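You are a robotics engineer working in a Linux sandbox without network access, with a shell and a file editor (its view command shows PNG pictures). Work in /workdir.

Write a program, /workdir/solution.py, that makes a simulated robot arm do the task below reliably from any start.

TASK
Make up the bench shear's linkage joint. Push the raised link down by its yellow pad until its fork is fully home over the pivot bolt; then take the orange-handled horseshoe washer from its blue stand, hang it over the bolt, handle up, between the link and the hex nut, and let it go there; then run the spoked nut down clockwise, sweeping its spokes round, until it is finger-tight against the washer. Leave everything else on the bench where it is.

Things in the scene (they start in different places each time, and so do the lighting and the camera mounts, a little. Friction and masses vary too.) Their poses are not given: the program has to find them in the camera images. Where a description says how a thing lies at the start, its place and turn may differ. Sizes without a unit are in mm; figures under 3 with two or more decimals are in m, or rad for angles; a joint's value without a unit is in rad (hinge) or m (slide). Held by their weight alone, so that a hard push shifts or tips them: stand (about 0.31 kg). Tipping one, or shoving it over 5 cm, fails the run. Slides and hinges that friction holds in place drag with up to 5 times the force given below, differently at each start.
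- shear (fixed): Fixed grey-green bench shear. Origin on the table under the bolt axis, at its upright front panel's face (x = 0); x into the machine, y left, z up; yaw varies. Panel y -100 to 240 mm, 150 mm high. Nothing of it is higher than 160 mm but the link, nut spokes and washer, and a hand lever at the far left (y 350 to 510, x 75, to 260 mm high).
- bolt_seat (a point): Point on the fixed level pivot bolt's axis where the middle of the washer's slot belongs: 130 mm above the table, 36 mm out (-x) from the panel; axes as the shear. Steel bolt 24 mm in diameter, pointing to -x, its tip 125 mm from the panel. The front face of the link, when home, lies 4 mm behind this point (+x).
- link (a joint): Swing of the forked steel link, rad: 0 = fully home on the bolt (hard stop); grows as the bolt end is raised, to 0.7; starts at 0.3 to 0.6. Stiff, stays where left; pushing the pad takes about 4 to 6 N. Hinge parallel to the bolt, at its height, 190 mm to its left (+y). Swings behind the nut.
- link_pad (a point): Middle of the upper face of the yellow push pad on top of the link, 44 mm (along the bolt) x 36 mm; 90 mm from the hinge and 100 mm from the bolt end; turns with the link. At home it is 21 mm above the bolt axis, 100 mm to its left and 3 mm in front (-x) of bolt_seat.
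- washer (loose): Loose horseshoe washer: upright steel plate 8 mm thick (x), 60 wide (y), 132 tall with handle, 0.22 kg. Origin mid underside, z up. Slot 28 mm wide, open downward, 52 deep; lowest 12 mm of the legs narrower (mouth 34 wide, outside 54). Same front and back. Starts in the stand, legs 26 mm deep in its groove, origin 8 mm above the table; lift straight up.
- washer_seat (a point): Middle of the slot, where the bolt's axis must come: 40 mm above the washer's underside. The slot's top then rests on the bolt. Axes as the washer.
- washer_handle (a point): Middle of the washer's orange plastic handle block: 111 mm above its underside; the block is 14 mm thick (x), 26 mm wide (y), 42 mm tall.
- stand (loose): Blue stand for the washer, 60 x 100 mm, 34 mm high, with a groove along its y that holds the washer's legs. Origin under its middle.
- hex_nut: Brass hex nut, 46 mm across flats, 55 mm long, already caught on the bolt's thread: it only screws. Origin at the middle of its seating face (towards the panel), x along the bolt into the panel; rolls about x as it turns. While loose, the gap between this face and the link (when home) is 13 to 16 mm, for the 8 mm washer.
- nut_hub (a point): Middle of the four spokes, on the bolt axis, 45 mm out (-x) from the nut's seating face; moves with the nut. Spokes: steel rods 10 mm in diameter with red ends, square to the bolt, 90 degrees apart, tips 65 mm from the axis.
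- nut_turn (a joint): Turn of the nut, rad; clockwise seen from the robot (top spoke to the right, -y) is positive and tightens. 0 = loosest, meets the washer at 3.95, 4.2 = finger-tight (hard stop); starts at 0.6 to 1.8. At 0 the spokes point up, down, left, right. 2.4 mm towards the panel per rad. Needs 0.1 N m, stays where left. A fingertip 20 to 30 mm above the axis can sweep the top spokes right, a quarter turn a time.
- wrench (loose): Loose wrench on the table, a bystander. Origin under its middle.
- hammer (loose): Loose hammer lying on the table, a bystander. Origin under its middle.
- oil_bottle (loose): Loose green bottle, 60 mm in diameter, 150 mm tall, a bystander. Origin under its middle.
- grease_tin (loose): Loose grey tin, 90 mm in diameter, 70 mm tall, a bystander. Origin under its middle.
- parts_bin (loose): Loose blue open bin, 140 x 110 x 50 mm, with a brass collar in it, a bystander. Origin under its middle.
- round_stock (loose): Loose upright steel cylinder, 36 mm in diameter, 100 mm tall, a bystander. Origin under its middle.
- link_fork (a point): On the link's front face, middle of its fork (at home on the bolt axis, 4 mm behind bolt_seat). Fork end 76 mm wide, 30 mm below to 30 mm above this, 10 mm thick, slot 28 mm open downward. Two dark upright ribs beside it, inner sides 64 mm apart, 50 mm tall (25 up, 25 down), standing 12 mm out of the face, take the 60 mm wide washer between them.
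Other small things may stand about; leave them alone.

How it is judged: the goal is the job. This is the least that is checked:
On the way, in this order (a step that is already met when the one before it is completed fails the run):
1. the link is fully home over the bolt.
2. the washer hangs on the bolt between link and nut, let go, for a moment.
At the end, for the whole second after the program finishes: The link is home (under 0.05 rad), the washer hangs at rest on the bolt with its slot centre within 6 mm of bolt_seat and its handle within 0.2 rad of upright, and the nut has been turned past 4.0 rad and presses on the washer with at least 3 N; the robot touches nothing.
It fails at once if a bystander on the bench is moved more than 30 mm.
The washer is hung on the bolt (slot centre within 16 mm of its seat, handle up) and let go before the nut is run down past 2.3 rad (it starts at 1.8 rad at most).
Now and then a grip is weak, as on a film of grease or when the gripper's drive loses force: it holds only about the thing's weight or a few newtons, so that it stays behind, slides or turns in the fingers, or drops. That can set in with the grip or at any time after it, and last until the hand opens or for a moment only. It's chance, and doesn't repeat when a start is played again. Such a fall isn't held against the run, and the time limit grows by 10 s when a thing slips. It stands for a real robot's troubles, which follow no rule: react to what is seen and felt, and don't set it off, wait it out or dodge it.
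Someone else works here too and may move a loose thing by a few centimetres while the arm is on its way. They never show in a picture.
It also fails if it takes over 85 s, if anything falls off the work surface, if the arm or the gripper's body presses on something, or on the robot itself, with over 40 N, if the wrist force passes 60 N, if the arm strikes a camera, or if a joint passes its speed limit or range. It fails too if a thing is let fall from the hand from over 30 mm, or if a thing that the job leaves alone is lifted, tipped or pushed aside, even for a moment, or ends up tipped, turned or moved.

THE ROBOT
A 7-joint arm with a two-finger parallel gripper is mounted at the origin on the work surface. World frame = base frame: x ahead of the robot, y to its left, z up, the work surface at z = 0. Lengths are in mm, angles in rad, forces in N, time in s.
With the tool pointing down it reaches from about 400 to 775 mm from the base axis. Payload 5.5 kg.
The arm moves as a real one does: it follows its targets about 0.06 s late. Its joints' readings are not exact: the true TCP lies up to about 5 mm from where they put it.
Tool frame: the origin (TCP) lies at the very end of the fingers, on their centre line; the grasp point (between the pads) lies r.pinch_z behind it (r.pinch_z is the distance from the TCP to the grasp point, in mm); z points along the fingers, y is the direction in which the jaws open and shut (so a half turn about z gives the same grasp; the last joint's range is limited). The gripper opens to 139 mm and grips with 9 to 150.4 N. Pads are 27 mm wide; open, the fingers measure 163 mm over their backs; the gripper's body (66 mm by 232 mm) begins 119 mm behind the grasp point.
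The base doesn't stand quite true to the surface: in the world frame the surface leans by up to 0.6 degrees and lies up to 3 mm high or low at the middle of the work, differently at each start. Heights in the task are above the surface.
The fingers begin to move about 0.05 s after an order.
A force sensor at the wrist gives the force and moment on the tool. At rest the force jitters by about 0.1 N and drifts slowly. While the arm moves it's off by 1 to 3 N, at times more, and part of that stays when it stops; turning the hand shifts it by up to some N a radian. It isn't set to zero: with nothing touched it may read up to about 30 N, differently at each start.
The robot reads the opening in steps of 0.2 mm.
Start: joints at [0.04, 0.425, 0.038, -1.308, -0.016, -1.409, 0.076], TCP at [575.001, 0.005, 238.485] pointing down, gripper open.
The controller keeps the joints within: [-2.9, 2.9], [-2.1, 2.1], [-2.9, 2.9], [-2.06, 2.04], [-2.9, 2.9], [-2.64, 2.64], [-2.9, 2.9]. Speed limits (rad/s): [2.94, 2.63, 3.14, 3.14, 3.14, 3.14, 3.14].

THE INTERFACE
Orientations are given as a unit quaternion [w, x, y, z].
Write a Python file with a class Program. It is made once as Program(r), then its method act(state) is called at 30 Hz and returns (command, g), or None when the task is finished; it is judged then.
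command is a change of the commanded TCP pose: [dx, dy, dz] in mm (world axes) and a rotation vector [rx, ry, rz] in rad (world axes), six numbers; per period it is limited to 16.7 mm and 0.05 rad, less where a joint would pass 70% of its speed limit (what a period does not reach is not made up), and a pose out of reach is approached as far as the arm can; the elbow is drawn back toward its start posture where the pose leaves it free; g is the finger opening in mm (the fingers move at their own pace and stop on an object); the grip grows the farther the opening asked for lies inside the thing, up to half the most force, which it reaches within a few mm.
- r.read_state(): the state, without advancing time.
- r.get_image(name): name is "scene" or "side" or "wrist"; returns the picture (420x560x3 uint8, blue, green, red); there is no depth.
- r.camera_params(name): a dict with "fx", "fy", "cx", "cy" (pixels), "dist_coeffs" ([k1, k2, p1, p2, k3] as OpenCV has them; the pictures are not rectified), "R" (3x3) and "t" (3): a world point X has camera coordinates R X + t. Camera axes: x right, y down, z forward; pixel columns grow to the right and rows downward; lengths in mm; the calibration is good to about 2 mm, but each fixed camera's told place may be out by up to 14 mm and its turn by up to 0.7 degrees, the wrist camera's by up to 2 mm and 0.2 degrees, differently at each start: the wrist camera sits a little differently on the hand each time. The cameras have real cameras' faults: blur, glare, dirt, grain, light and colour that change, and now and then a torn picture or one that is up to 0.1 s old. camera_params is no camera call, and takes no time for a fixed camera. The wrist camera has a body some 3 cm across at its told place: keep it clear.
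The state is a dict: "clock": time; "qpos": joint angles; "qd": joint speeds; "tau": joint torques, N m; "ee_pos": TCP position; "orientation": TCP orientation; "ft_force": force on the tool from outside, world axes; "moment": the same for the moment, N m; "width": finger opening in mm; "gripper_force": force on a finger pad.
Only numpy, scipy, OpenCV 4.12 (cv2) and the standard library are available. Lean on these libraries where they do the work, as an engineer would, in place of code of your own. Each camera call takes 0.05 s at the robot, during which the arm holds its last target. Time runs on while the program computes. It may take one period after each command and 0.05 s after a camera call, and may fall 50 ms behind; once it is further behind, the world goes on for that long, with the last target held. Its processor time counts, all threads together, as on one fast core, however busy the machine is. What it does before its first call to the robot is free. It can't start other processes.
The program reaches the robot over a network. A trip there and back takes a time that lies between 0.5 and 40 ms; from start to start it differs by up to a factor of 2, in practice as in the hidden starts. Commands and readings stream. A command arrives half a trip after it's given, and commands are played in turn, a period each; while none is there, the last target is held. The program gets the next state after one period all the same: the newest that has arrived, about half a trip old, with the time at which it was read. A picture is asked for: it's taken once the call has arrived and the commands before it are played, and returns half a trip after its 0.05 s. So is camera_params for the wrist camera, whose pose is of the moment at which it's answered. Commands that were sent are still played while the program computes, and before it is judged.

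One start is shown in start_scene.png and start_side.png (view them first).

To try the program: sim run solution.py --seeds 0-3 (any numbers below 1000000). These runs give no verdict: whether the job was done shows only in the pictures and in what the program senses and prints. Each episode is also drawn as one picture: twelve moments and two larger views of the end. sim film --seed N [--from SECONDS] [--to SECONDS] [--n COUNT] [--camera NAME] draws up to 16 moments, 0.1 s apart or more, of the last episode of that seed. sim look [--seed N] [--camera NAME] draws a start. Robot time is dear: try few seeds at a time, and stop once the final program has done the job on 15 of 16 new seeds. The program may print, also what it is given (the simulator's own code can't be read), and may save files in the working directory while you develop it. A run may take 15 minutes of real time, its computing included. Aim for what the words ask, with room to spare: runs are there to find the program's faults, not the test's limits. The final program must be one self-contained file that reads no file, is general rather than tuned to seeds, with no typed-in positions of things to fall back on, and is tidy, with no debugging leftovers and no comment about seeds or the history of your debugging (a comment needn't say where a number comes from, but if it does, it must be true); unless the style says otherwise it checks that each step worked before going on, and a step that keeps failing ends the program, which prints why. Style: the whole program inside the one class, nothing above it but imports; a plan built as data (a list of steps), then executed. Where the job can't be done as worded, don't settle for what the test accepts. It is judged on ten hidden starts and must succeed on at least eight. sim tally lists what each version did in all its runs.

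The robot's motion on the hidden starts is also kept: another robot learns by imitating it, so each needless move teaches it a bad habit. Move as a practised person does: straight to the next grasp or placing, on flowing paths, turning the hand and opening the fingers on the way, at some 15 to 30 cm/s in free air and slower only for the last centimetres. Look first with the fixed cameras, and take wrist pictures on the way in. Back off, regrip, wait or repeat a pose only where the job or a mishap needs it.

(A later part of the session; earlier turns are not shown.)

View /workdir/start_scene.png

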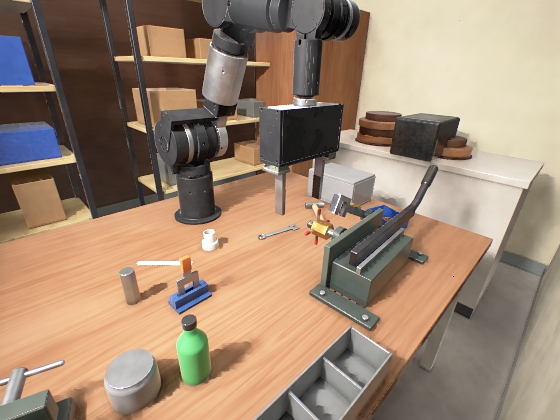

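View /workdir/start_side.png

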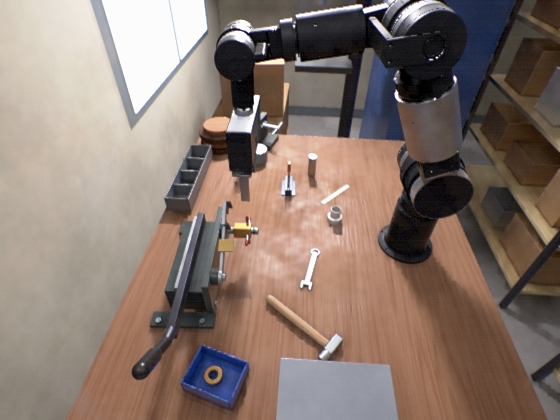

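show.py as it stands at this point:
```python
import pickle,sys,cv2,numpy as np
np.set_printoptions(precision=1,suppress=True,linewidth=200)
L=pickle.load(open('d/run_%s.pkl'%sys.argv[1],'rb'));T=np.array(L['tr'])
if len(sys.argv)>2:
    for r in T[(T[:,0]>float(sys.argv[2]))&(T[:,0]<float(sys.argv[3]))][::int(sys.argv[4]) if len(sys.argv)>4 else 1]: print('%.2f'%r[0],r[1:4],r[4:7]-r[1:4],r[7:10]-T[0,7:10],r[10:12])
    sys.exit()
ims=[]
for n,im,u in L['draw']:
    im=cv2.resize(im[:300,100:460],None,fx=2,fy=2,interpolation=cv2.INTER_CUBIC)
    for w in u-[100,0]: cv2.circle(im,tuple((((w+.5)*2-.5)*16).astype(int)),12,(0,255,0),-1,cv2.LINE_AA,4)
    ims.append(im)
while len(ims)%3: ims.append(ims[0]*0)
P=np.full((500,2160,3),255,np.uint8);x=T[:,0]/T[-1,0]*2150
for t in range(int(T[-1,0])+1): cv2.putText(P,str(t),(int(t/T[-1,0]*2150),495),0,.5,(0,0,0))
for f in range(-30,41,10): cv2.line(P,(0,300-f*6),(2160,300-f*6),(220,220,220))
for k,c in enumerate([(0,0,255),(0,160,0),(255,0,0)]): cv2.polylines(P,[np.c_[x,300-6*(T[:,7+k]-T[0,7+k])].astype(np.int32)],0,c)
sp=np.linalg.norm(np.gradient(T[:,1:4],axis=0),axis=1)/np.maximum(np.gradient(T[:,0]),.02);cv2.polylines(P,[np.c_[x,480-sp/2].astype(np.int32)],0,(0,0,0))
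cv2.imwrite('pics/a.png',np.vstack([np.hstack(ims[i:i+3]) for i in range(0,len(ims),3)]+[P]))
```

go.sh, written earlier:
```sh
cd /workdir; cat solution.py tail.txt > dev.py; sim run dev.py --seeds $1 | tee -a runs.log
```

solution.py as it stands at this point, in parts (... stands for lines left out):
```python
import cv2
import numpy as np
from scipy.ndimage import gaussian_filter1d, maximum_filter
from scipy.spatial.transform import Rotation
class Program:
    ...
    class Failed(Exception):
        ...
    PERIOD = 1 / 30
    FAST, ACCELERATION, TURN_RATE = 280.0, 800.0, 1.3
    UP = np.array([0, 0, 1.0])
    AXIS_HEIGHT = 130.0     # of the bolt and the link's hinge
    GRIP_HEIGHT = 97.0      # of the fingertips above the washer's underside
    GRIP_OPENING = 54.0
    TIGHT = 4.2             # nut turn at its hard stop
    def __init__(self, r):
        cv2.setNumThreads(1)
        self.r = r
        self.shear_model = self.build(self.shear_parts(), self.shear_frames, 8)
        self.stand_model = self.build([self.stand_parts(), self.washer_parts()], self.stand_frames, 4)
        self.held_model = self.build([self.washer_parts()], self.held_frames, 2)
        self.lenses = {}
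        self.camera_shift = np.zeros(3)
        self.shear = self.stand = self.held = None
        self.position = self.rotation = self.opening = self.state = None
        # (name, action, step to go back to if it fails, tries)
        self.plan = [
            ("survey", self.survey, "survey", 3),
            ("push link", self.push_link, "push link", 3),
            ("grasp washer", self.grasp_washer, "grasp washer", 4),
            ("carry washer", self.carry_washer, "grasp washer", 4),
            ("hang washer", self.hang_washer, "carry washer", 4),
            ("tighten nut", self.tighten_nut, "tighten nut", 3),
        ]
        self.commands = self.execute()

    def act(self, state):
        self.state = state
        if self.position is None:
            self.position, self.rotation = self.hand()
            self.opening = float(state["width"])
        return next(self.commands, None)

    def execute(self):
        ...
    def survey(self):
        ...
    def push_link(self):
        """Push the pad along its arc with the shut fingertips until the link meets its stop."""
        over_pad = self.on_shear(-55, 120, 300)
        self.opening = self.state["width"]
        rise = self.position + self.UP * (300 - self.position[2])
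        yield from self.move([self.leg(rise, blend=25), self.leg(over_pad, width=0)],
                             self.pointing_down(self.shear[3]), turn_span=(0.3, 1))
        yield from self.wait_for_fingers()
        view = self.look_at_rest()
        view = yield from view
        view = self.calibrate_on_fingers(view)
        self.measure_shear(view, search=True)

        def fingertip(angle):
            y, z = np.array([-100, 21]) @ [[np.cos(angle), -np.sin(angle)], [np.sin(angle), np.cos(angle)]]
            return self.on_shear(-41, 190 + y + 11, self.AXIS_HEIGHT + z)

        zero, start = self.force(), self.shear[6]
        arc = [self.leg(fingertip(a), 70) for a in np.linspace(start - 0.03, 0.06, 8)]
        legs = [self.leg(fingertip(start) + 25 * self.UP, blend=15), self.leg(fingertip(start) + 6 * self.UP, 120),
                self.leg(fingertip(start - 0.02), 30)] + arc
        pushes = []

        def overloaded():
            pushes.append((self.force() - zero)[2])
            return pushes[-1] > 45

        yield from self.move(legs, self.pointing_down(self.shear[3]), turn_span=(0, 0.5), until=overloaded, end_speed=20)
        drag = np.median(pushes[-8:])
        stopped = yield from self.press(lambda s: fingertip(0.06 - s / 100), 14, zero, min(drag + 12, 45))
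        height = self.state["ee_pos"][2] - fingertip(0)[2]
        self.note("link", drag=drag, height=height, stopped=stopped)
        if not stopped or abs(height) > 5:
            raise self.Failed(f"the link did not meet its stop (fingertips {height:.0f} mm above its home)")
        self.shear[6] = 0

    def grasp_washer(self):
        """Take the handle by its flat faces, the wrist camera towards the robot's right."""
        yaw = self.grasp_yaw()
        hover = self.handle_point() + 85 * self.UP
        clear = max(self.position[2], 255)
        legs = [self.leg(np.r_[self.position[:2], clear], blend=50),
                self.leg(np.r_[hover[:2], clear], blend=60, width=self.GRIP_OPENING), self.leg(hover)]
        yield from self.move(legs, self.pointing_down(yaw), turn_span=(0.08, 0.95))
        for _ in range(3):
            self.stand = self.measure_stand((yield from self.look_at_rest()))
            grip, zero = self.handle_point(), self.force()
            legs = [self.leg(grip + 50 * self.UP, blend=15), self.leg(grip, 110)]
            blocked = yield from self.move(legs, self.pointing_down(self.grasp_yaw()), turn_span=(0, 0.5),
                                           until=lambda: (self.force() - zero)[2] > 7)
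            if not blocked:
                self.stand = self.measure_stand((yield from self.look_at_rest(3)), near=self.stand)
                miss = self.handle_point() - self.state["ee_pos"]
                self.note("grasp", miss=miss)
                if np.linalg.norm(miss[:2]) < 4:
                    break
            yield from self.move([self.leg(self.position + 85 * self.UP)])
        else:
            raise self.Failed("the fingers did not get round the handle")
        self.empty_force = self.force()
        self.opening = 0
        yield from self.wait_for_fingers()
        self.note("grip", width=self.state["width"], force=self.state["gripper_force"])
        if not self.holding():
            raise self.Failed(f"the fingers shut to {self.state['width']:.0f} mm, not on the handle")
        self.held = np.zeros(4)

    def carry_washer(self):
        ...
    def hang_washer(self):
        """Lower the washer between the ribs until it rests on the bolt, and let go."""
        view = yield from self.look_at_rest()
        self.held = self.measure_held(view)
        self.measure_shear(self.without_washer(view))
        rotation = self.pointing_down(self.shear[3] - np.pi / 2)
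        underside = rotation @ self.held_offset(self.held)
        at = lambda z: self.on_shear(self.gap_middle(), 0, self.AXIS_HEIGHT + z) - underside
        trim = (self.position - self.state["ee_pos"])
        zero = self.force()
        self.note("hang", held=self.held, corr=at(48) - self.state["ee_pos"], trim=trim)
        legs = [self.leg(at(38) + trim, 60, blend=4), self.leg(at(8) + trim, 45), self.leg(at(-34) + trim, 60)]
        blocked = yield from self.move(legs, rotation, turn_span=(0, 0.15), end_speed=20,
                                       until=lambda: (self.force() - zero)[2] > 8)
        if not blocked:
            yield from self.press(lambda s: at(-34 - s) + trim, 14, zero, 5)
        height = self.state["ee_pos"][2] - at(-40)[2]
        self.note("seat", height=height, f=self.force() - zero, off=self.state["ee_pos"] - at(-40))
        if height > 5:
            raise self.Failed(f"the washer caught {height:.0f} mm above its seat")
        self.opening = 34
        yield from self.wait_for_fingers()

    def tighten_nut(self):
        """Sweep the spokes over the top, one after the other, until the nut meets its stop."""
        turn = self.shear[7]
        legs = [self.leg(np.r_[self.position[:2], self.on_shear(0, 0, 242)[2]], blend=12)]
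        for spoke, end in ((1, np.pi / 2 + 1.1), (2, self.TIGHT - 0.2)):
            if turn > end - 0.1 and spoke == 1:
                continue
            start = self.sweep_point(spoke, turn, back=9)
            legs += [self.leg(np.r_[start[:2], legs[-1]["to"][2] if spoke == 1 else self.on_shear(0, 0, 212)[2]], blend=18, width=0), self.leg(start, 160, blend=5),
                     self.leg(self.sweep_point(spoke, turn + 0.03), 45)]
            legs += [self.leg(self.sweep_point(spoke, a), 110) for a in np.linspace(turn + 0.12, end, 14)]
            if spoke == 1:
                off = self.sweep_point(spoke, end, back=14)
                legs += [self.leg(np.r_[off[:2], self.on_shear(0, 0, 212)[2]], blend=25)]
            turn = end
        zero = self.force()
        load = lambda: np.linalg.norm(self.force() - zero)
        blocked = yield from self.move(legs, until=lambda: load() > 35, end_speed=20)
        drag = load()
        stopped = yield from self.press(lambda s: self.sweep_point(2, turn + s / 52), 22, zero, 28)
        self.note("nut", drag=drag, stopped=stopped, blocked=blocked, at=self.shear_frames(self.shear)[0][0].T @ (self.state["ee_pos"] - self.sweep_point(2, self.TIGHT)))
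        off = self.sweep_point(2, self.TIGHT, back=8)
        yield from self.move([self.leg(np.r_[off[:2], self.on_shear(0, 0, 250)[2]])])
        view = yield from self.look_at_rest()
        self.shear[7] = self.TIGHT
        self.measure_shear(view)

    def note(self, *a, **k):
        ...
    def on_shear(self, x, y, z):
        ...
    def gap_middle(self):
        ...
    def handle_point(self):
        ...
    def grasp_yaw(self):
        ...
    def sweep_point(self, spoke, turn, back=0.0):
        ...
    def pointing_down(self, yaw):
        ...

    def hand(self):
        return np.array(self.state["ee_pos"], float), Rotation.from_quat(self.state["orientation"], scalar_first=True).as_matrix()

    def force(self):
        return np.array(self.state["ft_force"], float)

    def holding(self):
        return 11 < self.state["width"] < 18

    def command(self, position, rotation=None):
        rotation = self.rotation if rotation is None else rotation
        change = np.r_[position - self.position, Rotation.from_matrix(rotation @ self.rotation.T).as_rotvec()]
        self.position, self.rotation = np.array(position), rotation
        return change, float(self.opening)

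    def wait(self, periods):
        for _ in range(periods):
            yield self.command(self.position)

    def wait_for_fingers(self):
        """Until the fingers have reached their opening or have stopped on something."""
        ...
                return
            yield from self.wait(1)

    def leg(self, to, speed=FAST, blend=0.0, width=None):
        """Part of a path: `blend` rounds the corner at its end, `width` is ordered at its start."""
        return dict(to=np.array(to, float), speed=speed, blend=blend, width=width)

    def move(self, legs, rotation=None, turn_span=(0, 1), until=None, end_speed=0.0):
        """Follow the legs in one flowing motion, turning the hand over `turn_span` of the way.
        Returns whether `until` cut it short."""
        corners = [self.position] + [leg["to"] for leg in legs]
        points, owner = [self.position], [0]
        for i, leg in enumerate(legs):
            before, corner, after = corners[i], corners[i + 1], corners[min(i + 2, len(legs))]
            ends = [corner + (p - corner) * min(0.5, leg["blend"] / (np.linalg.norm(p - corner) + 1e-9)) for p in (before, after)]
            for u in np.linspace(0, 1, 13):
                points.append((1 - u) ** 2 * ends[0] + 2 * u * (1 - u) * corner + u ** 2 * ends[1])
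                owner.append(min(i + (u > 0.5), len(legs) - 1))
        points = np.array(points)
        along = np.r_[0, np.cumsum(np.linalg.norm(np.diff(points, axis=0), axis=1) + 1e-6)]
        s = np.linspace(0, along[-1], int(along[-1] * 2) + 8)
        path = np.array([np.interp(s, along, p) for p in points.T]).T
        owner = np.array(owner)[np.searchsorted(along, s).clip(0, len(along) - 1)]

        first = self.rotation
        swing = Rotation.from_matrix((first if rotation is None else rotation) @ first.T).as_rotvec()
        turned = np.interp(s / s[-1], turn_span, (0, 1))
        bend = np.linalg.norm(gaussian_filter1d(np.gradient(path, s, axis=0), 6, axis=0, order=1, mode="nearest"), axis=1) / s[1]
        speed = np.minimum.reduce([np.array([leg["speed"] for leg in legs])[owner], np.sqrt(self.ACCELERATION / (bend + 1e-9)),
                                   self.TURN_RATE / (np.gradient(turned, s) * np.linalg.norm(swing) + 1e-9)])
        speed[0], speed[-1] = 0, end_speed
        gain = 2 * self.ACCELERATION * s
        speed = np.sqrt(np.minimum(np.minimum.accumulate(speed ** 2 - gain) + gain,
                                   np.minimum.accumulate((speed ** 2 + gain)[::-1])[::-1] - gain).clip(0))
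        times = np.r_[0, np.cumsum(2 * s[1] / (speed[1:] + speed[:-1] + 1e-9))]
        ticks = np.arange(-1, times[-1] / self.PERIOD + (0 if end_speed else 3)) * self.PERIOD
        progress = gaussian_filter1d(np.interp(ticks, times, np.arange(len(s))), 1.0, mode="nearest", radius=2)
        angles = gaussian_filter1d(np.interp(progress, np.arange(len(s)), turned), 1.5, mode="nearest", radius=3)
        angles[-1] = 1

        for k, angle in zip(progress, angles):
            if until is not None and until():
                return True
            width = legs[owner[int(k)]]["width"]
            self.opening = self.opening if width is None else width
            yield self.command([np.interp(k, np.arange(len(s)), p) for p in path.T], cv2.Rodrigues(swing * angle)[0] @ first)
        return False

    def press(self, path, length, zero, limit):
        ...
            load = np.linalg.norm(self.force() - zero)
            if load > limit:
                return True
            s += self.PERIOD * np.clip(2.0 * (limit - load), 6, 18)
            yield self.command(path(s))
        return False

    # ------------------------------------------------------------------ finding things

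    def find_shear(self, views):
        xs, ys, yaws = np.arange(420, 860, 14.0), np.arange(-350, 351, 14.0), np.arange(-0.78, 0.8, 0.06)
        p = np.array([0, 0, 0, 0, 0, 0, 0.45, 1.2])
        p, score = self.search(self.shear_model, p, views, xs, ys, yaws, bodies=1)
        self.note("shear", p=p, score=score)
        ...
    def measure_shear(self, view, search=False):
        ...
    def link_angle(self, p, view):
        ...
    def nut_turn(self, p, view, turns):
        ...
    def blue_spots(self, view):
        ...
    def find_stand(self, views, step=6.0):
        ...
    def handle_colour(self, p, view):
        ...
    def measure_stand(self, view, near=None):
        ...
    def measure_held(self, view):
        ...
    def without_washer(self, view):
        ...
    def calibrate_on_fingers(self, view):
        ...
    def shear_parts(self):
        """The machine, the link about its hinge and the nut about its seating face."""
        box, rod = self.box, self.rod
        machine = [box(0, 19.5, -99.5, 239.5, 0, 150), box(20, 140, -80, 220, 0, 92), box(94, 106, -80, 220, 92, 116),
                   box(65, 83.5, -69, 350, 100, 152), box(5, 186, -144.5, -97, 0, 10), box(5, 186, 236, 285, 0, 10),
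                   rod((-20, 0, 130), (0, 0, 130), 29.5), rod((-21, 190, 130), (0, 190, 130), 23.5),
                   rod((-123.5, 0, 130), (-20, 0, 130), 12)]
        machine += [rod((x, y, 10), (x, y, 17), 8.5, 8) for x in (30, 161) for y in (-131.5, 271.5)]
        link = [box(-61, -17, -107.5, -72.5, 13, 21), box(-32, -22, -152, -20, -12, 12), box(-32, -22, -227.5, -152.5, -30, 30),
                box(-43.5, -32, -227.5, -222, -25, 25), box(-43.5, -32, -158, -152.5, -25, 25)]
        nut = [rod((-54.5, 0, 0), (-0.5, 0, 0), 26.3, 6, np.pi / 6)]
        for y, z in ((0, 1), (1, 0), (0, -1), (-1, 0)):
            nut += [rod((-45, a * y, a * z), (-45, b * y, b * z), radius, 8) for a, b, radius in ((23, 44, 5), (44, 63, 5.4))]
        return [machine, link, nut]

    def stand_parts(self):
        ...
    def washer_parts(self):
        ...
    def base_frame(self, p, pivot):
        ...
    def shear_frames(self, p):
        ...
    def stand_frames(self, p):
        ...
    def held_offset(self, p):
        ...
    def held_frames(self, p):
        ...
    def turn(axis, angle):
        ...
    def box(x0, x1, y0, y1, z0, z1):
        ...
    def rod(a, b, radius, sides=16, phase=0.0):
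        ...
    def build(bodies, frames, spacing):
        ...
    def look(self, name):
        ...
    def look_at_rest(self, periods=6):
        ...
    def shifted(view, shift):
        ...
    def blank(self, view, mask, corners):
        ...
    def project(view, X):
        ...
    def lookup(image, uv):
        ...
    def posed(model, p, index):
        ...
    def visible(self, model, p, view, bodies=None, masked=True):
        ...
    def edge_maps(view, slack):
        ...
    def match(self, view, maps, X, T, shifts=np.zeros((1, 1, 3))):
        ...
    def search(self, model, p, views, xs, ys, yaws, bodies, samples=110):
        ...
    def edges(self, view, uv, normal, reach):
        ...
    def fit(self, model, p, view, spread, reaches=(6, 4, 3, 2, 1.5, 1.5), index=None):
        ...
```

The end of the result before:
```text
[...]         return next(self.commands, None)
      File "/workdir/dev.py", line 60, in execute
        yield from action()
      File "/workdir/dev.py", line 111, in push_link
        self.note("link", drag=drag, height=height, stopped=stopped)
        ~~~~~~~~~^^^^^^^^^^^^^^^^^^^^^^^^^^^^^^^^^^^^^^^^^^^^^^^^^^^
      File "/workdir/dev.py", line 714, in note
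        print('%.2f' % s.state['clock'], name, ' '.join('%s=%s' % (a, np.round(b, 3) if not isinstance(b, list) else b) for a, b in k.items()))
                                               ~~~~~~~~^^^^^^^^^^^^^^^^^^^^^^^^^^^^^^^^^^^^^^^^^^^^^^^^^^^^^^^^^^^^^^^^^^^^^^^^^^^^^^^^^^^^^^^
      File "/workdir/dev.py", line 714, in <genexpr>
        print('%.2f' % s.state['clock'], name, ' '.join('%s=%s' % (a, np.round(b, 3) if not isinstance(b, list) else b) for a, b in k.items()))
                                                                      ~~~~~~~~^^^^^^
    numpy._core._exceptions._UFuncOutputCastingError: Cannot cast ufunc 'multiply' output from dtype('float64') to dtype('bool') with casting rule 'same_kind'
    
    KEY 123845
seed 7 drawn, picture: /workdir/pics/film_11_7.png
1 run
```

```bash
cd /workdir; sed -i 's/isinstance(b, list)/isinstance(b, (list, bool, np.bool_, str))/' tail.txt; python3 show.py 123845 2.9 6
```

```text
2.92 [570.4 115.4 206. ] [-0.3  0.6 -6.5] [-0.2 -0.1 -1.1] [0.5 0. ]
2.95 [570.3 115.3 203.3] [-0.3  0.5 -4.8] [ 0.2 -0.5 -1.1] [0.5 0. ]
2.98 [570.2 115.4 201.1] [-0.1  0.3 -3.7] [-0.4 -0.3 -0.9] [0.5 0. ]
3.02 [570.1 115.5 199.7] [ 0.1 -0.  -3.3] [-0.4 -0.1 -1. ] [0.5 0. ]
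3.05 [570.2 115.6 198.8] [ 0.  -0.3 -3.3] [-0.2  0.2 -0.6] [0.5 0. ]
3.08 [570.4 115.7 198.2] [-0.2 -0.5 -3.7] [ 0.   0.1 -0.4] [0.5 0. ]
3.12 [570.7 115.6 197.6] [-0.5 -0.6 -4.2] [ 0.3 -0.2  0.1] [0.5 0. ]
3.15 [570.9 115.5 197. ] [-0.7 -0.8 -4.7] [ 0.3 -0.1  0.2] [0.5 0. ]
3.18 [571.  115.4 196.2] [-0.7 -1.5 -5.2] [ 0.3 -0.2  0.2] [0.5 0. ]
3.22 [571.1 115.1 195.3] [-0.6 -2.4 -6. ] [-1.2  0.4 11.3] [0.5 5. ]
3.25 [571.2 114.6 194.4] [-0.5 -3.1 -7. ] [-0.8 -3.9 10. ] [0.5 3.8]
3.28 [571.3 113.9 193.4] [-0.5 -3.6 -7.9] [-1.5 -4.  12. ] [0.5 4.4]
3.32 [571.5 113.  192.1] [-0.4 -3.9 -8.6] [-2.2 -3.6 12. ] [0.5 4.4]
3.35 [571.6 111.9 190.5] [-0.4 -4.  -9. ] [-2.2 -3.5 11.5] [0.5 4.5]
3.38 [571.8 110.7 188.6] [-0.5 -3.9 -9.2] [-2.3 -3.7 11.6] [0.5 4.5]
3.42 [572.  109.4 186.5] [-0.5 -3.7 -9.2] [-1.8 -3.2 10.9] [0.5 4.4]
3.45 [572.2 108.3 184.4] [-0.5 -3.5 -9.2] [-1.3 -3.2 10.8] [0.5 4.4]
3.48 [572.3 107.1 182.3] [-0.6 -3.3 -9.2] [-1.3 -3.2  9.7] [0.5 4.3]
3.52 [572.5 106.  180.2] [-0.6 -3.1 -9.2] [-1.  -3.2  9.9] [0.5 4.2]
3.55 [572.7 105.  178. ] [-0.6 -3.  -9.2] [-0.9 -2.6  9.4] [0.5 4.2]
3.58 [572.8 104.  175.9] [-0.7 -2.8 -9.3] [-0.9 -2.5  9.1] [0.5 4.1]
3.62 [573.  103.  173.7] [-0.7 -2.6 -9.3] [-0.9 -2.9  8.8] [0.5 4.1]
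3.65 [573.1 102.2 171.5] [-0.7 -2.4 -9.2] [-0.6 -2.8  8.6] [0.5 4.1]
3.68 [573.2 101.3 169.3] [-0.8 -2.1 -8.8] [-0.5 -3.1  8.8] [0.5 4. ]
3.72 [573.4 100.6 167.1] [-0.9 -1.6 -7.7] [-0.2 -3.   8.3] [0.5 4. ]
3.75 [573.4  99.8 165. ] [-0.9 -1.3 -6.7] [-0.3 -3.1  8.1] [0.5 3.9]
3.78 [573.5  99.2 162.9] [-1.  -0.8 -5.3] [ 0.6 -3.1  7. ] [0.5 3.7]
3.82 [573.6  98.7 161.3] [-1.1 -0.4 -4.2] [ 1.3 -2.8  6.5] [0.5 3.5]
3.85 [573.7  98.3 160. ] [-1.1 -0.2 -3.5] [ 1.4 -3.2  6.4] [0.5 3.4]
3.88 [573.7  98.1 159. ] [-1.1 -0.1 -3.1] [ 1.4 -3.   6.3] [0.5 3.2]
3.92 [573.7  98.  158.3] [-1.1 -0.1 -3. ] [ 1.1 -3.1  6.4] [0.5 3.2]
3.95 [573.8  97.8 157.8] [-1.1 -0.1 -3.1] [ 0.7 -2.9  6.5] [0.5 3.1]
3.98 [573.8  97.7 157.3] [-1.2 -0.1 -3.2] [ 0.7 -2.6  6.4] [0.5 3.1]
4.02 [573.8  97.6 156.8] [-1.1 -0.2 -3.3] [ 0.5 -2.2  6.4] [0.5 3.1]
4.05 [573.8  97.5 156.4] [-1.1 -0.2 -3.5] [ 0.3 -1.9  6.2] [0.5 3.1]
4.08 [573.9  97.4 155.8] [-1.2 -0.2 -3.5] [-0.  -1.8  6.2] [0.5 3.1]
4.12 [573.9  97.3 155.2] [-1.2 -0.2 -3.6] [-0.2 -2.1  6.2] [0.5 3.1]
4.15 [573.9  97.1 154.7] [-1.2 -0.2 -3.6] [-0.3 -1.9  6.3] [0.5 3.1]
4.18 [574.   97.  154.1] [-1.2 -0.1 -3.6] [-0.2 -1.8  6.7] [0.5 3.3]
4.22 [574.   96.9 153.5] [-1.2 -0.  -3.1] [-5.4  0.3 31.6] [ 0.5 16.9]
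```

```bash
cd /workdir; python3 - <<'E'
s=open('solution.py').read()
def rep(a,b):
    global s
    assert s.count(a)==1,a
    s=s.replace(a,b)
def between(a,b,new):
    global s
    i=s.index(a);j=s.index(b,i);s=s[:i]+new+s[j:]
rep("    UP = np","    CREEP = 6.0             # mm/s against a hard stop\n    UP = np")
rep("        self.camera_shift = np.zeros(3)\n","        self.camera_shift = np.zeros(3)\n        self.trim = np.zeros(3)\n        self.forces = []\n")
rep("        self.state = state\n        if self.pos","        self.state = state\n        self.forces = self.forces[-7:] + [self.force()]\n        if self.pos")
between("        zero, start = self.force(), self.shear[6]","        height = self.state","""        zero, start = self.force(), self.shear[6]
        legs = [self.leg(fingertip(start) + 25 * self.UP, blend=15), self.leg(fingertip(start) + 6 * self.UP, 140),
                self.leg(fingertip(start - 0.02), 30)]
        legs += [self.leg(fingertip(a), 70) for a in np.linspace(start - 0.04, 0.07, 8)]
        legs += [self.leg(fingertip(0.035), 18), self.leg(fingertip(-0.08), self.CREEP)]
        home = fingertip(0)[2]
        stopped = yield from self.move(legs, self.pointing_down(self.shear[3]), turn_span=(0, 0.5), until=lambda: (
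            self.load(zero) > 45 or self.state["ee_pos"][2] < home + 8 and self.jolt()[2] > 4))
        drag = self.load(zero)
""")
rep("""        self.note("link", drag=drag, height=height, stopped=stopped)
""","""        self.note("link", drag=drag, height=height, stopped=stopped)
        yield from self.ease_off(self.UP)
""")
rep("""turn_span=(0, 0.5),
                                           until=lambda: (self.force() - zero)[2] > 7)""","""turn_span=(0, 0.5),
                                           until=lambda: (self.force() - zero)[2] > 7, plumb=True)""")
between("        trim = (self.position","        height = self.state","""        zero = self.force()
        self.note("hang", held=self.held, corr=at(48) - self.state["ee_pos"])
        legs = [self.leg(at(38), 60, blend=4), self.leg(at(8), 35), self.leg(at(-30), 60), self.leg(at(-36), 20), self.leg(at(-48), self.CREEP + 2)]
        yield from self.move(legs, rotation, turn_span=(0, 0.12), plumb=True, until=lambda: (self.force() - zero)[2] > 6)
""")
rep("""        if height > 5:
""","""        yield from self.ease_off(0.3 * self.UP)
        if height > 5:
""")
between("        zero = self.force()\n        load = lambda","        off = self.sweep_point(2, self.TIGHT, back=8)","""        zero = self.force()
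        legs += [self.leg(self.sweep_point(2, a), 12) for a in self.TIGHT + np.array([-0.1, 0, 0.1, 0.2])]
        stopped = yield from self.move(legs, until=lambda: self.load(zero) > 25)
        self.note("nut", stopped=stopped, at=self.shear_frames(self.shear)[0][0].T @ (self.state["ee_pos"] - self.sweep_point(2, self.TIGHT)))
        yield from self.ease_off(self.sweep_point(2, self.TIGHT - 0.02) - self.sweep_point(2, self.TIGHT))
""")
rep("""    def holding(self):""","""    def load(self, zero):
        return np.linalg.norm(self.force() - zero)

    def jolt(self):
        \"\"\"Change of the force over the last few periods.\"\"\"
        return self.forces[-1] - self.forces[-5:][0]

    def holding(self):""")
between("    def command(self","    def wait(self","""    def command(self, position, rotation=None, trim=0.0):
        \"\"\"The command for a new target; `trim` is added without counting as a change of target.\"\"\"
        rotation = self.rotation if rotation is None else rotation
        change = np.r_[position - self.position + trim, Rotation.from_matrix(rotation @ self.rotation.T).as_rotvec()]
        self.position, self.rotation = np.array(position), rotation
        return change, float(self.opening)

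    def ease_off(self, back):
        \"\"\"Take the load off a contact at once.\"\"\"
        yield self.command(self.state["ee_pos"] + back)

""")
rep("        self.trim = np.zeros(3)\n","")
rep("until=None, end_speed=0.0):","until=None, plumb=False):")
rep("        Returns whether `until` cut it short.","        With `plumb`, sideways lag is trimmed away. Returns whether `until` cut it short.")
rep("speed[0], speed[-1] = 0, end_speed","speed[[0, -1]] = 0")
rep("(0 if end_speed else 3)","3")
between("        for k, angle in zip(progress","    # ------------------------------------------------------------------ finding","""        targets = np.array([np.interp(progress, np.arange(len(s)), p) for p in path.T]).T
        for n, (target, angle) in enumerate(zip(targets, angles)):
            if until is not None and until():
                return True
            width = legs[owner[int(progress[n])]]["width"]
            self.opening = self.opening if width is None else width
            due = targets[max(n - 3, 0)]
            steady = plumb and np.linalg.norm((target - due)[:2]) < 2
            trim = 0.15 * steady * (due - self.state["ee_pos"]).clip(-2, 2) * [1, 1, 0]
            yield self.command(target, cv2.Rodrigues(swing * angle)[0] @ first, trim)
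        return False

""")
open('solution.py','w').write(s)
E
bash go.sh 7 && python3 show.py 123845
```

View /workdir/pics/a.png

```text
seed 7: ran (22.53 s, 0.34 s of it while the program computed)
  peaks (forces smoothed over 0.04 s; joint_speed as a share of its limit): {'wrist_N': 27.55, 'joint_speed': 0.32}
  printed:
    0.00 shear p=[616.    28.     0.     0.12   0.     0.     0.45   1.2 ] score=0.173
    0.00 cands found=[([438.1, -108.2, 0.2], 0.36), ([467.2, 640.2, 0.5], 0.1), ([601.2, 586.1, 0.4], 0.19)]
    2.02 fingers p=[-0.672  0.285] support=0.839
    2.02 shear p=[627.002   2.642   1.802   0.135   0.001  -0.002   0.449   1.285] support=0.703
    4.65 link drag=15.34 height=0.793 stopped=True
    7.06 cands found=[([435.0, -120.9, 0.1], 0.41)]
    7.06 stand p=[ 433.54  -118.922   -0.305    0.063    0.       0.      -0.023    0.048   -0.002] support=0.737
    8.32 stand p=[ 434.664 -118.208   -0.677    0.063    0.       0.      -0.05     0.092   -0.005] support=0.746
    8.32 grasp miss=[ 0.97   0.435 -0.16 ]
    8.66 grip width=13.746 force=75.195
    11.17 held p=[-0.    -0.298 -0.056  0.001] support=0.383
    11.17 shear p=[627.473   5.159   1.319   0.135   0.001  -0.004  -0.      1.282] support=0.655
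    11.17 hang held=[0. 0. 0. 0.] corr=[ 0.391  2.352 -1.243]
    13.83 seat height=0.318 f=[-1.322  0.746 10.297] off=[ 0.082 -0.047  0.318]
    20.03 nut stopped=True at=[ 0.085 -4.161 -4.616]
    21.22 shear p=[627.229   4.765  -0.159   0.136   0.001  -0.006   0.005   4.204] support=0.558
    Done: link home, washer hung, nut tight.
    KEY 123845
seed 7 drawn, picture: /workdir/pics/film_12_7.png
1 run
```

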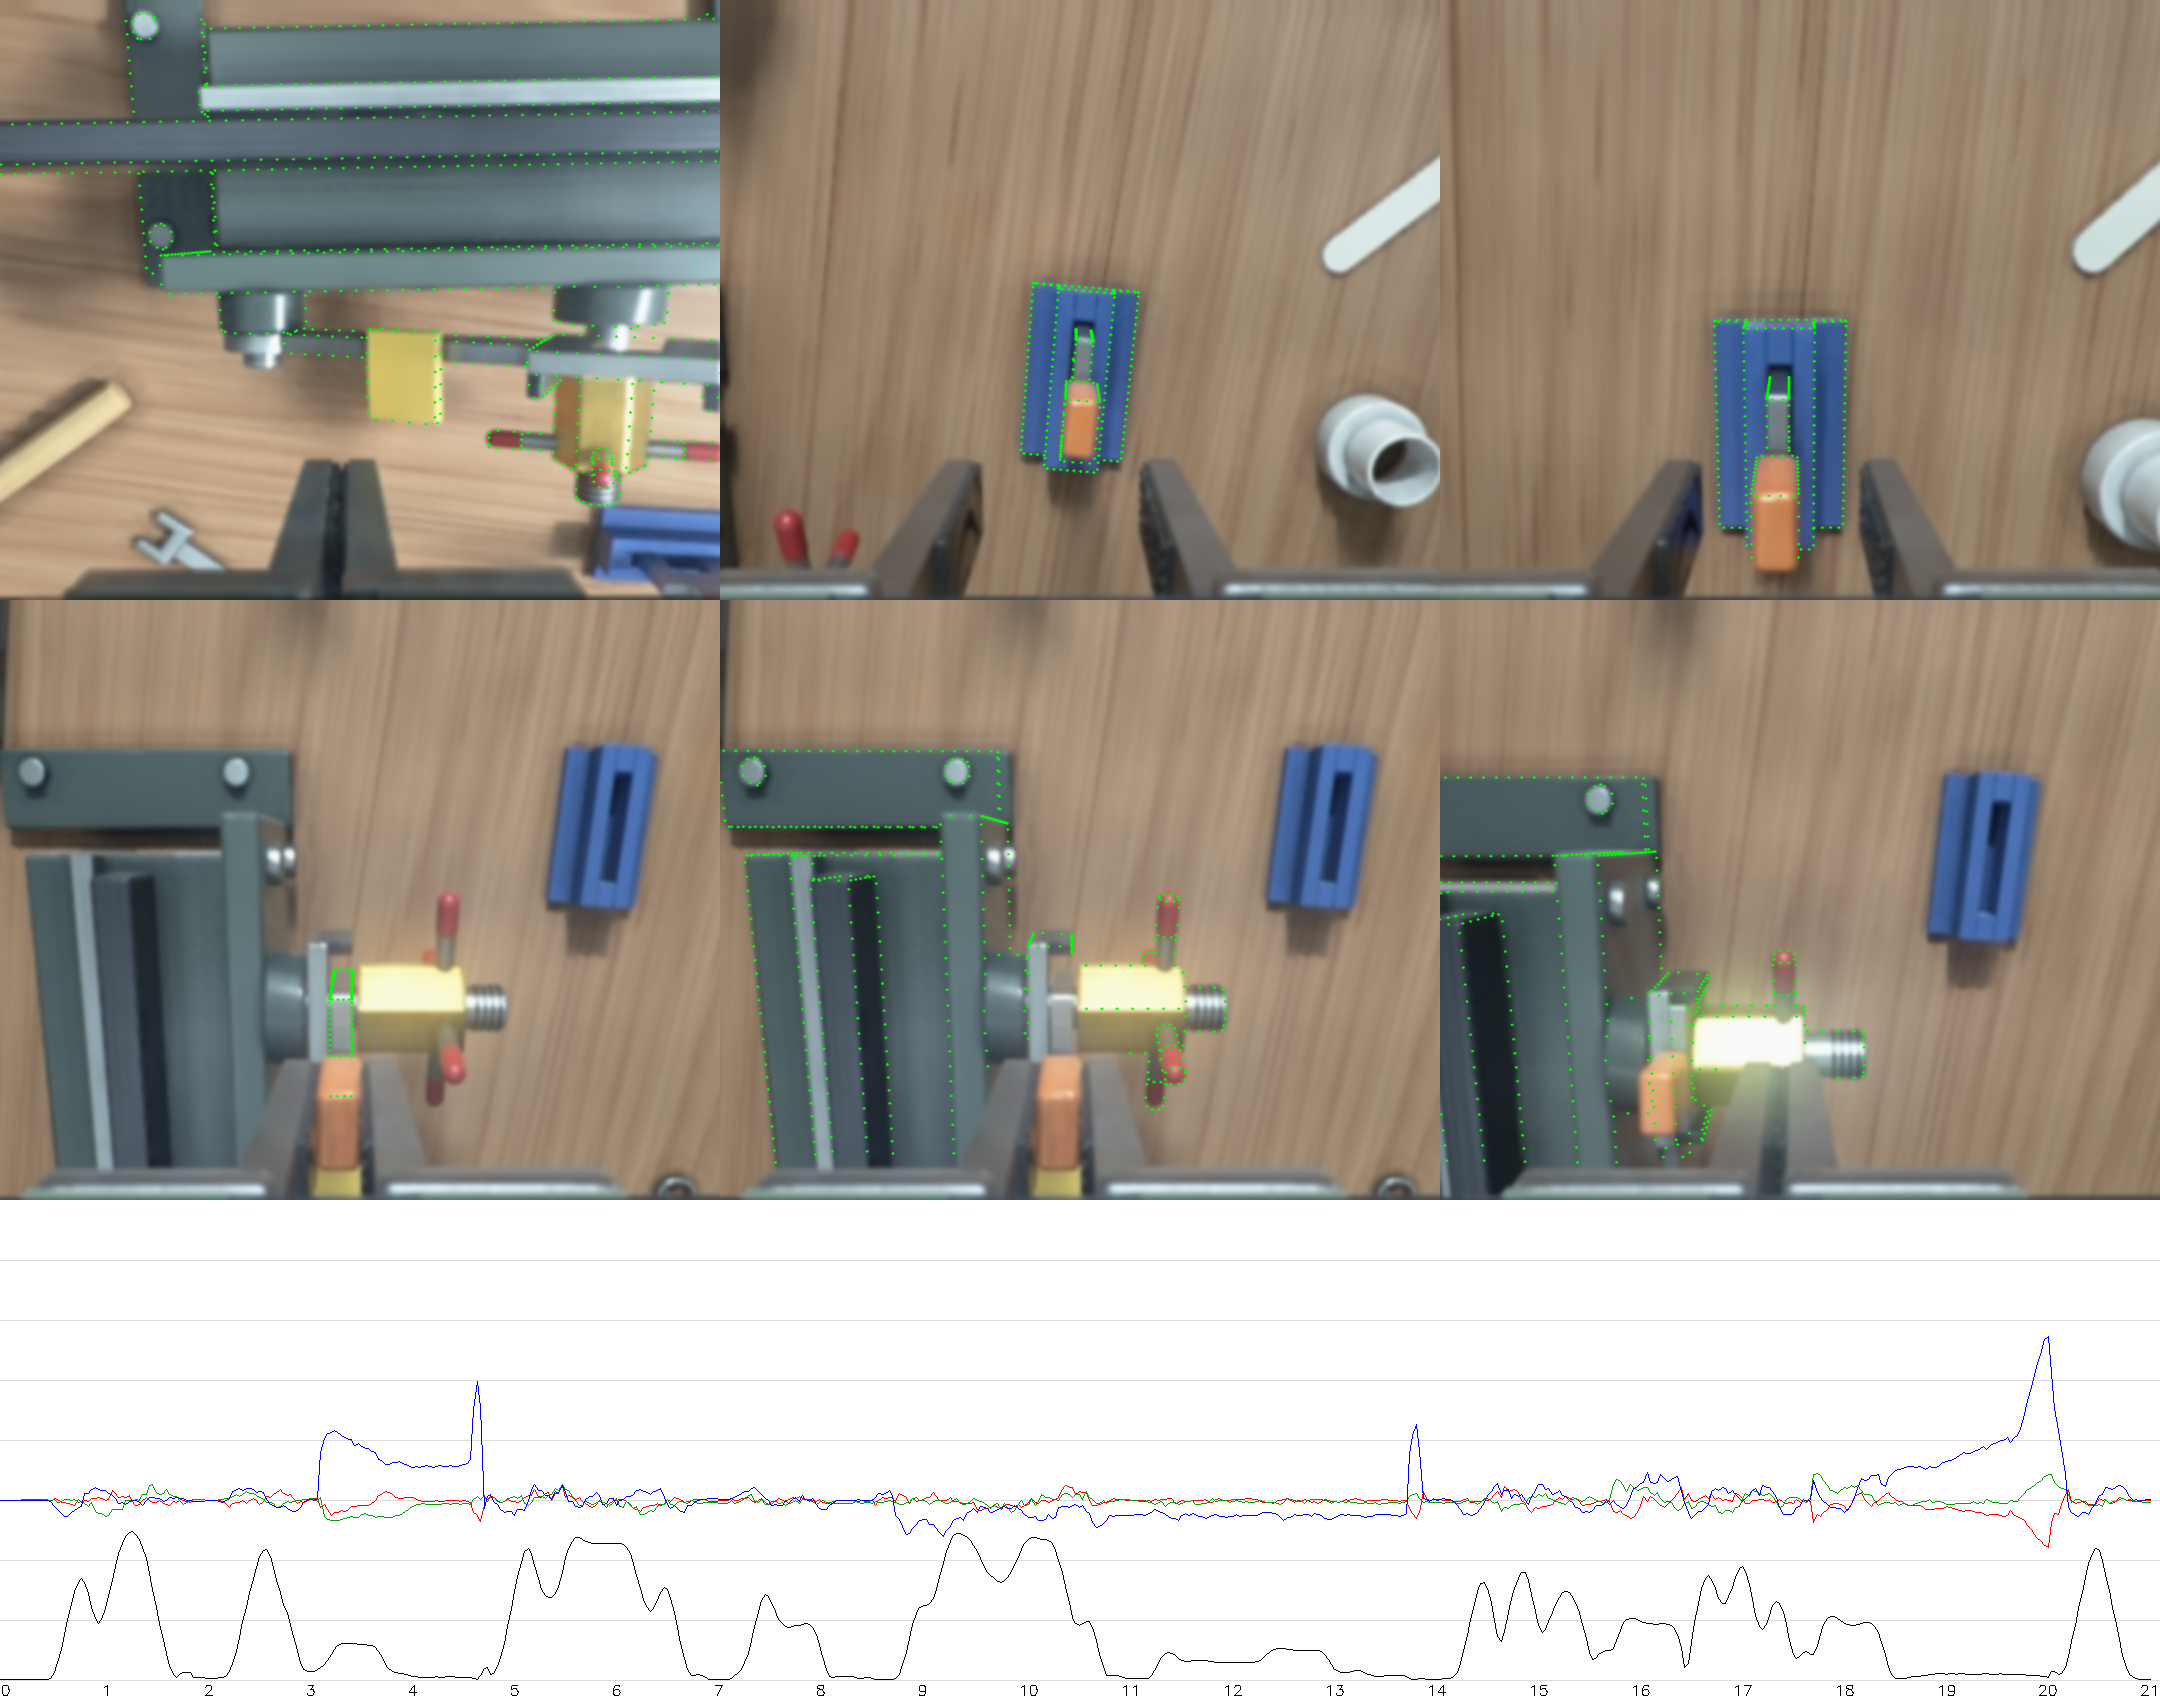

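View /workdir/pics/film_12_7.png

```bash
cd /workdir; sed -i 's/box(5, 186, -144.5, -97, 0, 10), box(5, 186, 236/box(0, 186, -144.5, -97, 0, 10), box(0, 186, 236/; s/np.array(\[-0.1, 0, 0.1, 0.2\])/np.array([-0.1, 0, 0.1, 0.2, 0.3])/' solution.py; bash go.sh 0-5 | grep -v cands
```

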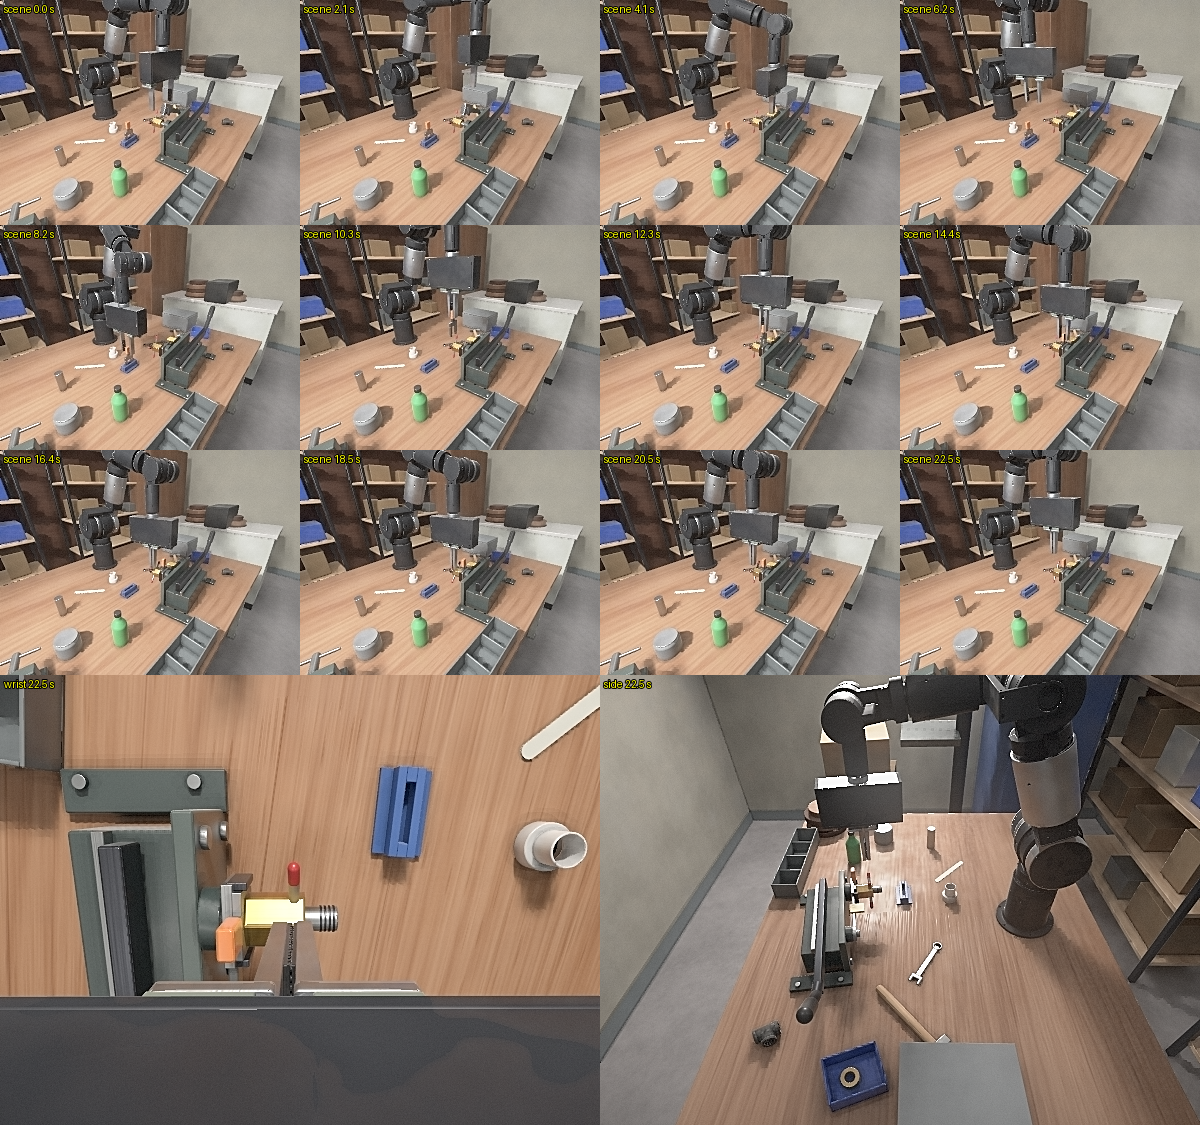

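```text
seed 0: ran (21.53 s, 0.29 s of it while the program computed)
  peaks (forces smoothed over 0.04 s; joint_speed as a share of its limit): {'wrist_N': 27.88, 'joint_speed': 0.33}
  printed:
    0.00 shear p=[574.   -56.     0.    -0.3    0.     0.     0.45   1.2 ] score=0.195
    1.73 fingers p=[-0.05   1.065] support=0.392
    1.73 shear p=[578.558 -65.796   1.524  -0.359   0.001   0.002   0.551   1.665] support=0.619
    4.18 link drag=10.133 height=1.351 stopped=True
    6.58 stand p=[ 408.959 -145.077    0.164    0.275    0.       0.      -0.022    0.026   -0.004] support=0.746
    7.82 stand p=[ 409.293 -144.659    0.268    0.278    0.       0.      -0.009    0.058   -0.004] support=0.736
    7.82 grasp miss=[0.945 0.304 0.634]
    8.15 grip width=13.746 force=75.069
    10.54 held p=[-0.025 -0.047 -0.143  0.003] support=0.318
    10.54 shear p=[580.762 -63.372   1.234  -0.356   0.002  -0.001  -0.      1.685] support=0.592
    10.54 hang held=[0. 0. 0. 0.] corr=[ 1.581  2.476 -1.036]
    13.31 seat height=-0.59 f=[-1.557  0.983 11.835] off=[ 0.023 -0.053 -0.59 ]
    19.07 nut stopped=True at=[-0.042 -3.203 -4.591]
    20.23 shear p=[580.968 -63.54    1.05   -0.357   0.001  -0.002   0.      4.199] support=0.521
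    Done: link home, washer hung, nut tight.
    KEY 126314
seed 1: ran (22.74 s, 0.33 s of it while the program computed)
  peaks (forces smoothed over 0.04 s; joint_speed as a share of its limit): {'wrist_N': 27.72, 'joint_speed': 0.37}
  printed:
    0.00 shear p=[602.     0.     0.     0.36   0.     0.     0.45   1.2 ] score=0.15
    1.93 fingers p=[-0.81   0.358] support=0.165
    1.93 shear p=[596.47   -7.255  -1.987   0.35   -0.003   0.006   0.393   1.109] support=0.623
    4.41 link drag=20.257 height=1.631 stopped=True
    7.22 stand p=[ 408.793 -196.979   -0.015   -0.379    0.       0.       0.016    0.086    0.005] support=0.73
    8.42 stand p=[ 409.555 -197.211   -0.075   -0.376    0.       0.       0.017    0.133    0.002] support=0.686
    8.42 grasp miss=[-0.078 -0.277 -0.432]
    8.75 grip width=13.746 force=75.059
    11.43 held p=[0.131 0.209 0.126 0.001] support=0.527
    11.43 shear p=[598.547  -4.775  -2.309   0.351  -0.002   0.007  -0.003   1.101] support=0.567
    11.43 hang held=[0. 0. 0. 0.] corr=[ 1.597  2.247 -1.074]
    14.03 seat height=1.182 f=[-1.347  0.965 11.295] off=[ 0.046 -0.052  1.182]
    20.26 nut stopped=True at=[-0.2   -3.418 -4.017]
    21.43 shear p=[598.769  -5.318  -3.138   0.349  -0.003   0.007  -0.      4.198] support=0.498
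    Done: link home, washer hung, nut tight.
    KEY 125324
seed 2: ran (25.14 s, 0.34 s of it while the program computed)
  peaks (forces smoothed over 0.04 s; joint_speed as a share of its limit): {'wrist_N': 25.71, 'joint_speed': 0.22}
  printed:
    0.00 shear p=[686.   126.     0.     0.24   0.     0.     0.45   1.2 ] score=0.142
    2.33 fingers p=[-1.44   1.238] support=0.838
    2.33 shear p=[674.839  99.581   1.305   0.218  -0.002  -0.006   0.459   1.493] support=0.549
    5.19 link drag=15.094 height=-0.015 stopped=True
    9.04 stand p=[ 336.603 -425.865   -0.247    0.058    0.       0.       0.008    0.089    0.003] support=0.704
    10.26 stand p=[ 337.289 -426.415   -0.89     0.061    0.       0.      -0.012    0.04    -0.001] support=0.615
    10.26 grasp miss=[ 0.269 -0.056 -0.733]
    10.59 grip width=13.746 force=75.191
    14.52 held p=[-0.046  0.776  0.181  0.003] support=0.546
    14.52 shear p=[675.897 101.669  -0.887   0.217  -0.002  -0.006  -0.      1.489] support=0.617
    14.52 hang held=[0. 0. 0. 0.] corr=[ 1.788  2.762 -4.008]
    16.72 seat height=4.898 f=[-1.557  0.93  16.822] off=[0.248 0.004 4.898]
    22.68 nut stopped=True at=[ 0.034 -3.742 -4.483]
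    23.83 shear p=[675.627 100.328  -1.682   0.22   -0.002  -0.007   0.005   4.199] support=0.537
    Done: link home, washer hung, nut tight.
    KEY 126138
seed 3: ran (23.67 s, 0.33 s of it while the program computed)
  peaks (forces smoothed over 0.04 s; joint_speed as a share of its limit): {'wrist_N': 28.31, 'joint_speed': 0.28}
  printed:
    0.00 shear p=[546.    14.     0.     0.     0.     0.     0.45   1.2 ] score=0.224
    2.08 fingers p=[-0.514  0.672] support=0.837
    2.08 shear p=[544.161  20.437  -1.16   -0.017   0.001  -0.005   0.334   1.112] support=0.693
    4.77 link drag=17.053 height=-0.305 stopped=True
    7.87 stand p=[ 433.89  -310.283   -0.537   -0.797    0.       0.      -0.03     0.085   -0.005] support=0.731
    9.07 stand p=[ 434.415 -309.904   -1.113   -0.797    0.       0.      -0.06     0.108   -0.006] support=0.684
    9.07 grasp miss=[ 0.327  0.878 -0.716]
    9.40 grip width=13.746 force=75.199
    12.43 held p=[ 0.027  0.036  0.142 -0.004] support=0.635
    12.43 shear p=[544.597  21.52   -1.504  -0.013   0.002  -0.008  -0.002   1.123] support=0.615
    12.43 hang held=[0. 0. 0. 0.] corr=[ 0.814  1.668 -1.201]
    14.87 seat height=2.63 f=[-1.975  0.946 13.888] off=[ 0.07  -0.039  2.63 ]
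    21.20 nut stopped=True at=[ 0.259 -3.779 -4.912]
    22.37 shear p=[544.159  20.77   -2.246  -0.016   0.     -0.01    0.005   4.189] support=0.589
    Done: link home, washer hung, nut tight.
    KEY 126696
seed 4: ran (24.52 s, 0.17 s of it while the program computed)
  peaks (forces smoothed over 0.04 s; joint_speed as a share of its limit): {'wrist_N': 28.35, 'joint_speed': 0.22}
  printed:
    0.00 shear p=[588.   140.     0.     0.06   0.     0.     0.45   1.2 ] score=0.198
    2.34 fingers p=[0.589 0.864] support=0.904
    2.34 shear p=[592.507 133.229  -0.357   0.032  -0.005   0.004   0.479   1.043] support=0.757
    4.66 link drag=17.188 height=3.233 stopped=True
    8.17 stand p=[ 581.525 -332.016    0.19     0.265    0.       0.       0.015   -0.146    0.003] support=0.736
    9.38 stand p=[ 581.906 -331.429   -0.058    0.266    0.       0.       0.024   -0.241    0.005] support=0.74
    9.38 grasp miss=[ 0.674  0.874 -0.116]
    9.72 grip width=13.746 force=75.199
    13.19 held p=[ 0.028 -0.765 -0.19   0.002] support=0.506
    13.19 shear p=[594.122 134.547  -0.975   0.033  -0.005   0.002  -0.003   1.047] support=0.704
    13.19 hang held=[0. 0. 0. 0.] corr=[ 1.327  1.555 -1.537]
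    15.86 seat height=0.636 f=[-1.331  0.204 10.174] off=[-0.006 -0.027  0.636]
    22.02 nut stopped=True at=[ 0.082 -2.319 -2.368]
    23.21 shear p=[594.019 134.008  -1.745   0.031  -0.006   0.001   0.002   4.191] support=0.6
    Done: link home, washer hung, nut tight.
    KEY 126341
seed 5: ran (28.31 s, 0.28 s of it while the program computed)
  peaks (forces smoothed over 0.04 s; joint_speed as a share of its limit): {'wrist_N': 24.91, 'joint_speed': 0.3}
  printed:
    0.00 shear p=[644.   126.     0.     0.18   0.     0.     0.45   1.2 ] score=0.188
    2.33 fingers p=[1.427 1.4  ] support=0.789
    2.33 shear p=[637.797 130.677  -0.294   0.141   0.001   0.001   0.309   1.075] support=0.662
    4.75 link drag=15.034 height=1.083 stopped=True
    8.32 stand p=[ 536.743 -351.939   -0.431    0.974    0.       0.      -0.046    0.004    0.   ] support=0.73
    9.52 stand p=[ 536.736 -351.332   -0.746    0.972    0.       0.      -0.039   -0.053    0.002] support=0.656
    9.52 grasp miss=[0.173 0.807 0.143]
    9.85 grip width=13.746 force=75.142
    13.38 held p=[ 0.004 -0.253 -0.003 -0.001] support=0.707
    13.38 shear p=[638.837 131.921  -1.455   0.144   0.     -0.001  -0.002   1.07 ] support=0.635
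    13.38 hang held=[0. 0. 0. 0.] corr=[ 0.719  1.094 -2.066]
    15.55 seat height=5.121 f=[-3.033  1.212 23.166] off=[0.414 0.029 5.121]
    hang washer: the washer caught 5 mm above its seat
    17.22 held p=[ 0.031 -0.258 -0.016 -0.001] support=0.668
    17.22 shear p=[638.887 131.618  -1.958   0.142  -0.001  -0.003  -0.002   1.041] support=0.686
    17.22 hang held=[0. 0. 0. 0.] corr=[ 0.289  0.508 -0.978]
    19.35 seat height=5.579 f=[-3.143  1.225 26.197] off=[0.485 0.015 5.579]
    hang washer: the washer caught 6 mm above its seat
    21.05 held p=[ 0.017 -0.275  0.003 -0.001] support=0.676
    21.05 shear p=[639.022 131.728  -2.195   0.142  -0.001  -0.004  -0.004   1.03 ] support=0.696
    21.05 hang held=[0. 0. 0. 0.] corr=[ 0.465  0.39  -0.706]
    23.15 seat height=5.906 f=[-1.744  0.779 17.671] off=[0.419 0.053 5.906]
    hang washer: the washer caught 6 mm above its seat
    24.85 held p=[ 0.023 -0.291 -0.001 -0.001] support=0.686
    24.85 shear p=[639.048 131.707  -2.34    0.142  -0.001  -0.005  -0.006   1.024] support=0.698
    24.85 hang held=[0. 0. 0. 0.] corr=[ 0.435  0.176 -0.615]
    26.95 seat height=6.015 f=[-3.483  1.259 23.85 ] off=[0.446 0.038 6.015]
    hang washer: the washer caught 6 mm above its seat
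    Giving up: 'hang washer' failed 4 times.
    KEY 126218
seed 0 drawn, picture: /workdir/pics/film_18_0.png
seed 1 drawn, picture: /workdir/pics/film_18_1.png
seed 2 drawn, picture: /workdir/pics/film_18_2.png
seed 3 drawn, picture: /workdir/pics/film_18_3.png
seed 4 drawn, picture: /workdir/pics/film_18_4.png
seed 5 drawn, picture: /workdir/pics/film_18_5.png
6 run
```

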